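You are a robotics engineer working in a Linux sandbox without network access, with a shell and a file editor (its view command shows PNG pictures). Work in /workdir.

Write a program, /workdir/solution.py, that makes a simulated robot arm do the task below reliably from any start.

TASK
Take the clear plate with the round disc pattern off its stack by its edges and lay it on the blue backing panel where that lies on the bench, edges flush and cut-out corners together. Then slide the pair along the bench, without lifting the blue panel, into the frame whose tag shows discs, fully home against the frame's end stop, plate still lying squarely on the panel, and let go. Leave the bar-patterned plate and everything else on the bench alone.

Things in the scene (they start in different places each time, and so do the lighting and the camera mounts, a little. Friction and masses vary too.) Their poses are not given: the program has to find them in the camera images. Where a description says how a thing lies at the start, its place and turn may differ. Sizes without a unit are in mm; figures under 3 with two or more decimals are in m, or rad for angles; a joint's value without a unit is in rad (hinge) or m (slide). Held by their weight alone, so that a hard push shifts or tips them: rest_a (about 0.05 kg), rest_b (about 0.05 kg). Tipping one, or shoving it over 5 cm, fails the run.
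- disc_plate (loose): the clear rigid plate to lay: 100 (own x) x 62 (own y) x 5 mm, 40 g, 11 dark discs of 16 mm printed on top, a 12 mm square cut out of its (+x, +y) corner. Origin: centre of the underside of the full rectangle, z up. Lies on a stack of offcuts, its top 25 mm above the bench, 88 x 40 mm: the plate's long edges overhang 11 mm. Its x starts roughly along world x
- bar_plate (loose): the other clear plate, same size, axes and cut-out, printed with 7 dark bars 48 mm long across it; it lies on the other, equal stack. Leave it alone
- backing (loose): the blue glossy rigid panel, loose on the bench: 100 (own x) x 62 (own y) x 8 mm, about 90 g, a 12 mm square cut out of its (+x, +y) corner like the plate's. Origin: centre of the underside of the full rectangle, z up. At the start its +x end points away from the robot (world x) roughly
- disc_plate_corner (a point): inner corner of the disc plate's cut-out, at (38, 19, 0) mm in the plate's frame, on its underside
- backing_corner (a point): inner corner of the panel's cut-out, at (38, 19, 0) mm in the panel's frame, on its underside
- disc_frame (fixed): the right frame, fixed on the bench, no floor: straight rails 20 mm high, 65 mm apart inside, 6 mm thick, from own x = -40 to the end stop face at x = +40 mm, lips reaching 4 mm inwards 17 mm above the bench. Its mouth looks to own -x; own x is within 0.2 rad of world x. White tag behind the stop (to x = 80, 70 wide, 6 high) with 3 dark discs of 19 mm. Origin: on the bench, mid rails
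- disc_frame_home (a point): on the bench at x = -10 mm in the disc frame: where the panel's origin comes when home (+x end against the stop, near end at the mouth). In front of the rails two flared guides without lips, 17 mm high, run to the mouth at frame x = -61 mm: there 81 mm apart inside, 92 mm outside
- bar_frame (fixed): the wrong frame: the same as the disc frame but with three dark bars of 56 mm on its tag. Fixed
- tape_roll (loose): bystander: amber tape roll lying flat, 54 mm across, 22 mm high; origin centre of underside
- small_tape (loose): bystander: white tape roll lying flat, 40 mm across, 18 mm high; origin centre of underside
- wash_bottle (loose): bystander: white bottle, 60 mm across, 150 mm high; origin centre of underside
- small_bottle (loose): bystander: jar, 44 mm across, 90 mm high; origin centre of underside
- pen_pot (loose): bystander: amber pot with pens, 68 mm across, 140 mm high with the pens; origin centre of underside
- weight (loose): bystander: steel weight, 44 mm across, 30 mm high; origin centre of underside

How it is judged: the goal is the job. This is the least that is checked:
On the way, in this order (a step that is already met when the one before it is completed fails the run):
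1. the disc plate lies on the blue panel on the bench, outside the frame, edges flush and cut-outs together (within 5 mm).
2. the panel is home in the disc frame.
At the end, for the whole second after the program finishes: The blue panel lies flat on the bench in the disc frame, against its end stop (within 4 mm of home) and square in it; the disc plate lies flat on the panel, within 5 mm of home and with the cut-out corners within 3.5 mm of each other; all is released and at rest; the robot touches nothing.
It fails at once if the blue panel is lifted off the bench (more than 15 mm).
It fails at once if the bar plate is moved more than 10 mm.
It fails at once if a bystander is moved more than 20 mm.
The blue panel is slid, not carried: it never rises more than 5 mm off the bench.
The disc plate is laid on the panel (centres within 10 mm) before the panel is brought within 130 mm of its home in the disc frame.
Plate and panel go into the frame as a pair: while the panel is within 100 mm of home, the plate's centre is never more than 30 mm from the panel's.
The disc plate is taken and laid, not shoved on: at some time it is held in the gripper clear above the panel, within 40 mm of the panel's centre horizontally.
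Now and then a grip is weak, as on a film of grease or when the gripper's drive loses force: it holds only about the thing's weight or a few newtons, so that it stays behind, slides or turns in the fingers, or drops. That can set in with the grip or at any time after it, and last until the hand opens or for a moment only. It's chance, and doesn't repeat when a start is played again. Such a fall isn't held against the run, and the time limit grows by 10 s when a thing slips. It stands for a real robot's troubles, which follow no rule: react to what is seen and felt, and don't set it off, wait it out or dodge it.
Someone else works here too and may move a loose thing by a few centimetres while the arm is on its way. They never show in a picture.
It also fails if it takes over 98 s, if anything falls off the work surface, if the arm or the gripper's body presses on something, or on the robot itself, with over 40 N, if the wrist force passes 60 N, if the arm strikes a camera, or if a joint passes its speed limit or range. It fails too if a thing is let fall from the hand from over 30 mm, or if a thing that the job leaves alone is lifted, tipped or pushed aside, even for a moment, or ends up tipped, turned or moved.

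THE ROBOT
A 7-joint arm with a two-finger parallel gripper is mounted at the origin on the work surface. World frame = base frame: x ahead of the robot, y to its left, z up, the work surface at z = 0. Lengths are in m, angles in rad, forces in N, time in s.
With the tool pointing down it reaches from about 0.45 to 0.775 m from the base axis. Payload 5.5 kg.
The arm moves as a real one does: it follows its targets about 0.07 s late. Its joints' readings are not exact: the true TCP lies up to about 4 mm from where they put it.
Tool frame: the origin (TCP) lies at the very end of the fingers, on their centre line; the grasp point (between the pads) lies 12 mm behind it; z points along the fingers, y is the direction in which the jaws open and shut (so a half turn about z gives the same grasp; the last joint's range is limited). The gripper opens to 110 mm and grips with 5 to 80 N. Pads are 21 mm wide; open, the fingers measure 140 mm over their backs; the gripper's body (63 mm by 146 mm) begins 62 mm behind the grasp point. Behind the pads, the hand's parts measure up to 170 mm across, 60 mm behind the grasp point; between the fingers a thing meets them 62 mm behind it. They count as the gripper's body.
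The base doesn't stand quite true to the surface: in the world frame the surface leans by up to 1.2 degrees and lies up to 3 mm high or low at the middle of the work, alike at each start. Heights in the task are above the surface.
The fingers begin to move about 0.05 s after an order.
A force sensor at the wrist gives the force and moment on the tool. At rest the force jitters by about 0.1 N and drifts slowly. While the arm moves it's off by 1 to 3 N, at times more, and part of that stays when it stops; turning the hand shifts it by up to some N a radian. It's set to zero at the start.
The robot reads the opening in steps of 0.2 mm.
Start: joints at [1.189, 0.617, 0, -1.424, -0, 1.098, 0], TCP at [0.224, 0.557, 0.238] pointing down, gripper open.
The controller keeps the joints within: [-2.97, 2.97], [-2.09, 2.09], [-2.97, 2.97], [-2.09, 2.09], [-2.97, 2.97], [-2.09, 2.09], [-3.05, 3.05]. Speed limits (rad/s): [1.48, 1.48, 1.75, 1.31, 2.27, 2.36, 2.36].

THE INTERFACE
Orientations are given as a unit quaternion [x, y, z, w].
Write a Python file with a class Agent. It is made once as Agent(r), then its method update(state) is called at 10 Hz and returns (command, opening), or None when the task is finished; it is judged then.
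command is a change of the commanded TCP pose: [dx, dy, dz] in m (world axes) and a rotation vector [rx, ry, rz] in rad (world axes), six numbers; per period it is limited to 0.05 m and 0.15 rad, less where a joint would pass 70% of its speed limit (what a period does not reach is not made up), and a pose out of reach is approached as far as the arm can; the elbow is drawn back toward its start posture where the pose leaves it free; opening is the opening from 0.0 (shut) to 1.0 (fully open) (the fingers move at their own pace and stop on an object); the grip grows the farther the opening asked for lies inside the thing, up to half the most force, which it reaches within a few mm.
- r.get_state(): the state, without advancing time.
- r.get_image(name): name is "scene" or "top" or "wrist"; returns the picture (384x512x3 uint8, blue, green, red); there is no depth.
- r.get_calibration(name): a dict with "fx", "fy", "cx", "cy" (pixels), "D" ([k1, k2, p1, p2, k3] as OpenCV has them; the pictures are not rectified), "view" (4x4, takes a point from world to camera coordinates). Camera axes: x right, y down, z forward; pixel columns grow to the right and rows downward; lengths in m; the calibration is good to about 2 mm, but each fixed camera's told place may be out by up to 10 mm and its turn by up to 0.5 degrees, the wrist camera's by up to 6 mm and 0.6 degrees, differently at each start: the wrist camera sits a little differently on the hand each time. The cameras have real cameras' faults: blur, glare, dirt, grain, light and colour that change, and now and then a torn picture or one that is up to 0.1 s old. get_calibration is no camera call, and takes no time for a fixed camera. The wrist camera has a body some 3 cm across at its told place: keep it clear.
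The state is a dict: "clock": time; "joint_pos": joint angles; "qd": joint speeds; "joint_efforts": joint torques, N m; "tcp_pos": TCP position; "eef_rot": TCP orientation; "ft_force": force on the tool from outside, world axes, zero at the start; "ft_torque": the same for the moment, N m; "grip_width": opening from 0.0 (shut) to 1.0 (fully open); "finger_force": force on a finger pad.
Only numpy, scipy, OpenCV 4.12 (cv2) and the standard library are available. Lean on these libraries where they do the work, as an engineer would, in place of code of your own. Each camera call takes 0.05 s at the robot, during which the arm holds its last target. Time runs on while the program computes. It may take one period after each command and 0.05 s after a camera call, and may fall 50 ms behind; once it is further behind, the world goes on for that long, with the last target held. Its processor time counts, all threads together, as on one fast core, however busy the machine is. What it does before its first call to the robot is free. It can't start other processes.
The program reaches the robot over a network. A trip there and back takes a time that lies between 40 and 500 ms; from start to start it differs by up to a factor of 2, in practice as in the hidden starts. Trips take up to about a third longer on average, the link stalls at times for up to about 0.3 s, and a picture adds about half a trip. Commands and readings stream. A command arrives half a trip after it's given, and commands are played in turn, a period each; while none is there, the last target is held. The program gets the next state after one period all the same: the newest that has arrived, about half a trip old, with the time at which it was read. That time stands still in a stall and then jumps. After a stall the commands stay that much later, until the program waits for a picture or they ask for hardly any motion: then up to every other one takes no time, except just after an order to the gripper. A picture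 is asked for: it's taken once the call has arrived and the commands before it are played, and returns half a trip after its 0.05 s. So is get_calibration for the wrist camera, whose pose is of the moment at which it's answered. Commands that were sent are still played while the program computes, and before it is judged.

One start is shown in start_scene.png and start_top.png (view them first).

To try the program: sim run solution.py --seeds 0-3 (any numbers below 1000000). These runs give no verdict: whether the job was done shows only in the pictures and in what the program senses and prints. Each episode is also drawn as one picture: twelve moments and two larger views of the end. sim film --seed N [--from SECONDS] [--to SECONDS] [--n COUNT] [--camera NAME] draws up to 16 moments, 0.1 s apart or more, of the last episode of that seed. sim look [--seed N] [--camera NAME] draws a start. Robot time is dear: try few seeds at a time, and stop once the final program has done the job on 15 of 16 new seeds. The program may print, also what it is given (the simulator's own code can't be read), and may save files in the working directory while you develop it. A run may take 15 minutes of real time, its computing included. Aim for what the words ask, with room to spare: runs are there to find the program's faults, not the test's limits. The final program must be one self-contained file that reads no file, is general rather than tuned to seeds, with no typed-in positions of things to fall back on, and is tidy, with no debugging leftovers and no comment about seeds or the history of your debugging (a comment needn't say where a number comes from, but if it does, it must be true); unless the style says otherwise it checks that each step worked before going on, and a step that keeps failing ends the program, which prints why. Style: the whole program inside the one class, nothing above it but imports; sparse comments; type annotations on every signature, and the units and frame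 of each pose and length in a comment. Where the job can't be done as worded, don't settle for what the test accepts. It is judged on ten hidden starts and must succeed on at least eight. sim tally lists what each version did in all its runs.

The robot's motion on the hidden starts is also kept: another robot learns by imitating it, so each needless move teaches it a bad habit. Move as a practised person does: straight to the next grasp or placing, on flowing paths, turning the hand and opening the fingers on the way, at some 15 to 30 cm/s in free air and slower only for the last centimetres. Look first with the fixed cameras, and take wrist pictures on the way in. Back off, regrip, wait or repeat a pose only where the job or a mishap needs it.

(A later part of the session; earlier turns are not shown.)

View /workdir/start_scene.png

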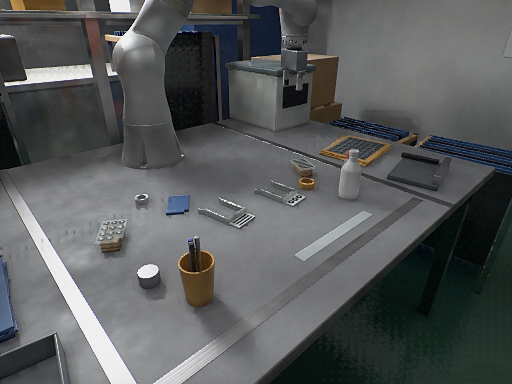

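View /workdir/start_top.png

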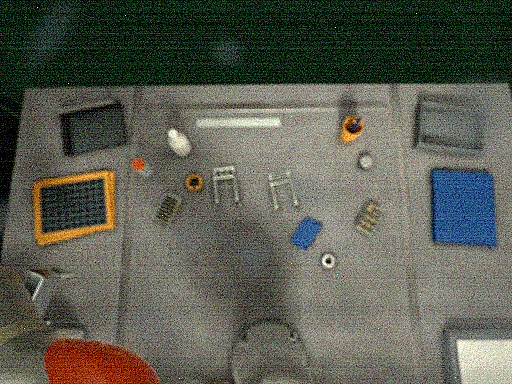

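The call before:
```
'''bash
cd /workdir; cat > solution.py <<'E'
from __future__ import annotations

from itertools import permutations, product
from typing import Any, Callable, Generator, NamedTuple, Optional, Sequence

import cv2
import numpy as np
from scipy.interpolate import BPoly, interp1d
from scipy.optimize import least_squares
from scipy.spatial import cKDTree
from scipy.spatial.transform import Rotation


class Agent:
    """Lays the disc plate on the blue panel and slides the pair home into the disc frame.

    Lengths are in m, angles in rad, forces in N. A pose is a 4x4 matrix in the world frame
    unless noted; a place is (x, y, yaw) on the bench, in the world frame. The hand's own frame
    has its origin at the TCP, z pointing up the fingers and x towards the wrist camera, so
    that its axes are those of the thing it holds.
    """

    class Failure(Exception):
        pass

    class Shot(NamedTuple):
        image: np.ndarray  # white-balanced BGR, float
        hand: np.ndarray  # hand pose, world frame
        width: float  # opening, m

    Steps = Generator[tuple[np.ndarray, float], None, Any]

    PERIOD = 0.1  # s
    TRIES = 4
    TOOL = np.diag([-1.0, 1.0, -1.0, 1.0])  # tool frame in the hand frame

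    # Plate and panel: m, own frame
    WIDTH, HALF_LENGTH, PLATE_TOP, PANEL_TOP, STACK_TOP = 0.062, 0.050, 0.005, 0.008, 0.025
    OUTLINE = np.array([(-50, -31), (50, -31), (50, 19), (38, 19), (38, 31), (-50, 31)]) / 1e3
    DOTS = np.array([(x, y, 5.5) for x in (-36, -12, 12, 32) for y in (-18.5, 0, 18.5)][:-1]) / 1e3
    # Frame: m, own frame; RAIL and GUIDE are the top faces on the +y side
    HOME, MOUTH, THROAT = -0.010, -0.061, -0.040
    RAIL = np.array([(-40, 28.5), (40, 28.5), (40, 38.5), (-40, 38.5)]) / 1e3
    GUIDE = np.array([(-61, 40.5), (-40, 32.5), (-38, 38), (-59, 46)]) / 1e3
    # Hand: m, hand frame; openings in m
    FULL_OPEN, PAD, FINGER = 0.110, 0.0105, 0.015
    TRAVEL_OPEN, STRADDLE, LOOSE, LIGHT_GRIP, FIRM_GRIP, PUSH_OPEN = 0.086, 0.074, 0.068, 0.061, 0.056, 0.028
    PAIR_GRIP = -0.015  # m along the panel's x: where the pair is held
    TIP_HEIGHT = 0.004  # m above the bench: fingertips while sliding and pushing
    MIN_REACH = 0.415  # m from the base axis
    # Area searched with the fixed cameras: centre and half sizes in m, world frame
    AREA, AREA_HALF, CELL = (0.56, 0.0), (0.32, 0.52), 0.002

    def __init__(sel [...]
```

View /workdir/o0.png

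```text
0 5.11 [0.606 0.035 0.038] plan 0.01 gap 0.0377 0.0024
1 4.67 [ 0.691 -0.004  0.188] plan 0.01 gap 0.0476 0.0024
2 4.48 [ 0.704 -0.166 -0.06 ] plan 0.01 gap 0.058 0.0024
3 4.49 [0.681 0.127 0.158] plan 0.01 gap 0.0515 0.0024
4 4.46 [ 0.657 -0.172 -0.004] plan 0.01 gap 0.0187 0.0024
5 4.78 [0.665 0.04  0.062] plan 0.04 gap 0.0602 0.0024
6 5.12 [ 0.523 -0.184  0.122]there is no free way along the bench to the frame
7 4.8 [ 0.7    0.147 -0.193] plan 0.01 gap 0.0254 0.0024
8 4.5 [ 0.612  0.082 -0.197] plan 0.01 gap 0.1148 0.0024
9 4.4 [ 0.676 -0.061  0.151] plan 0.01 gap 0.0882 0.0024
10 4.57 [ 0.617 -0.163  0.015] plan 0.01 gap 0.0538 0.0024
11 4.5 [ 0.641 -0.071 -0.049] plan 0.01 gap 0.0458 0.0024
```

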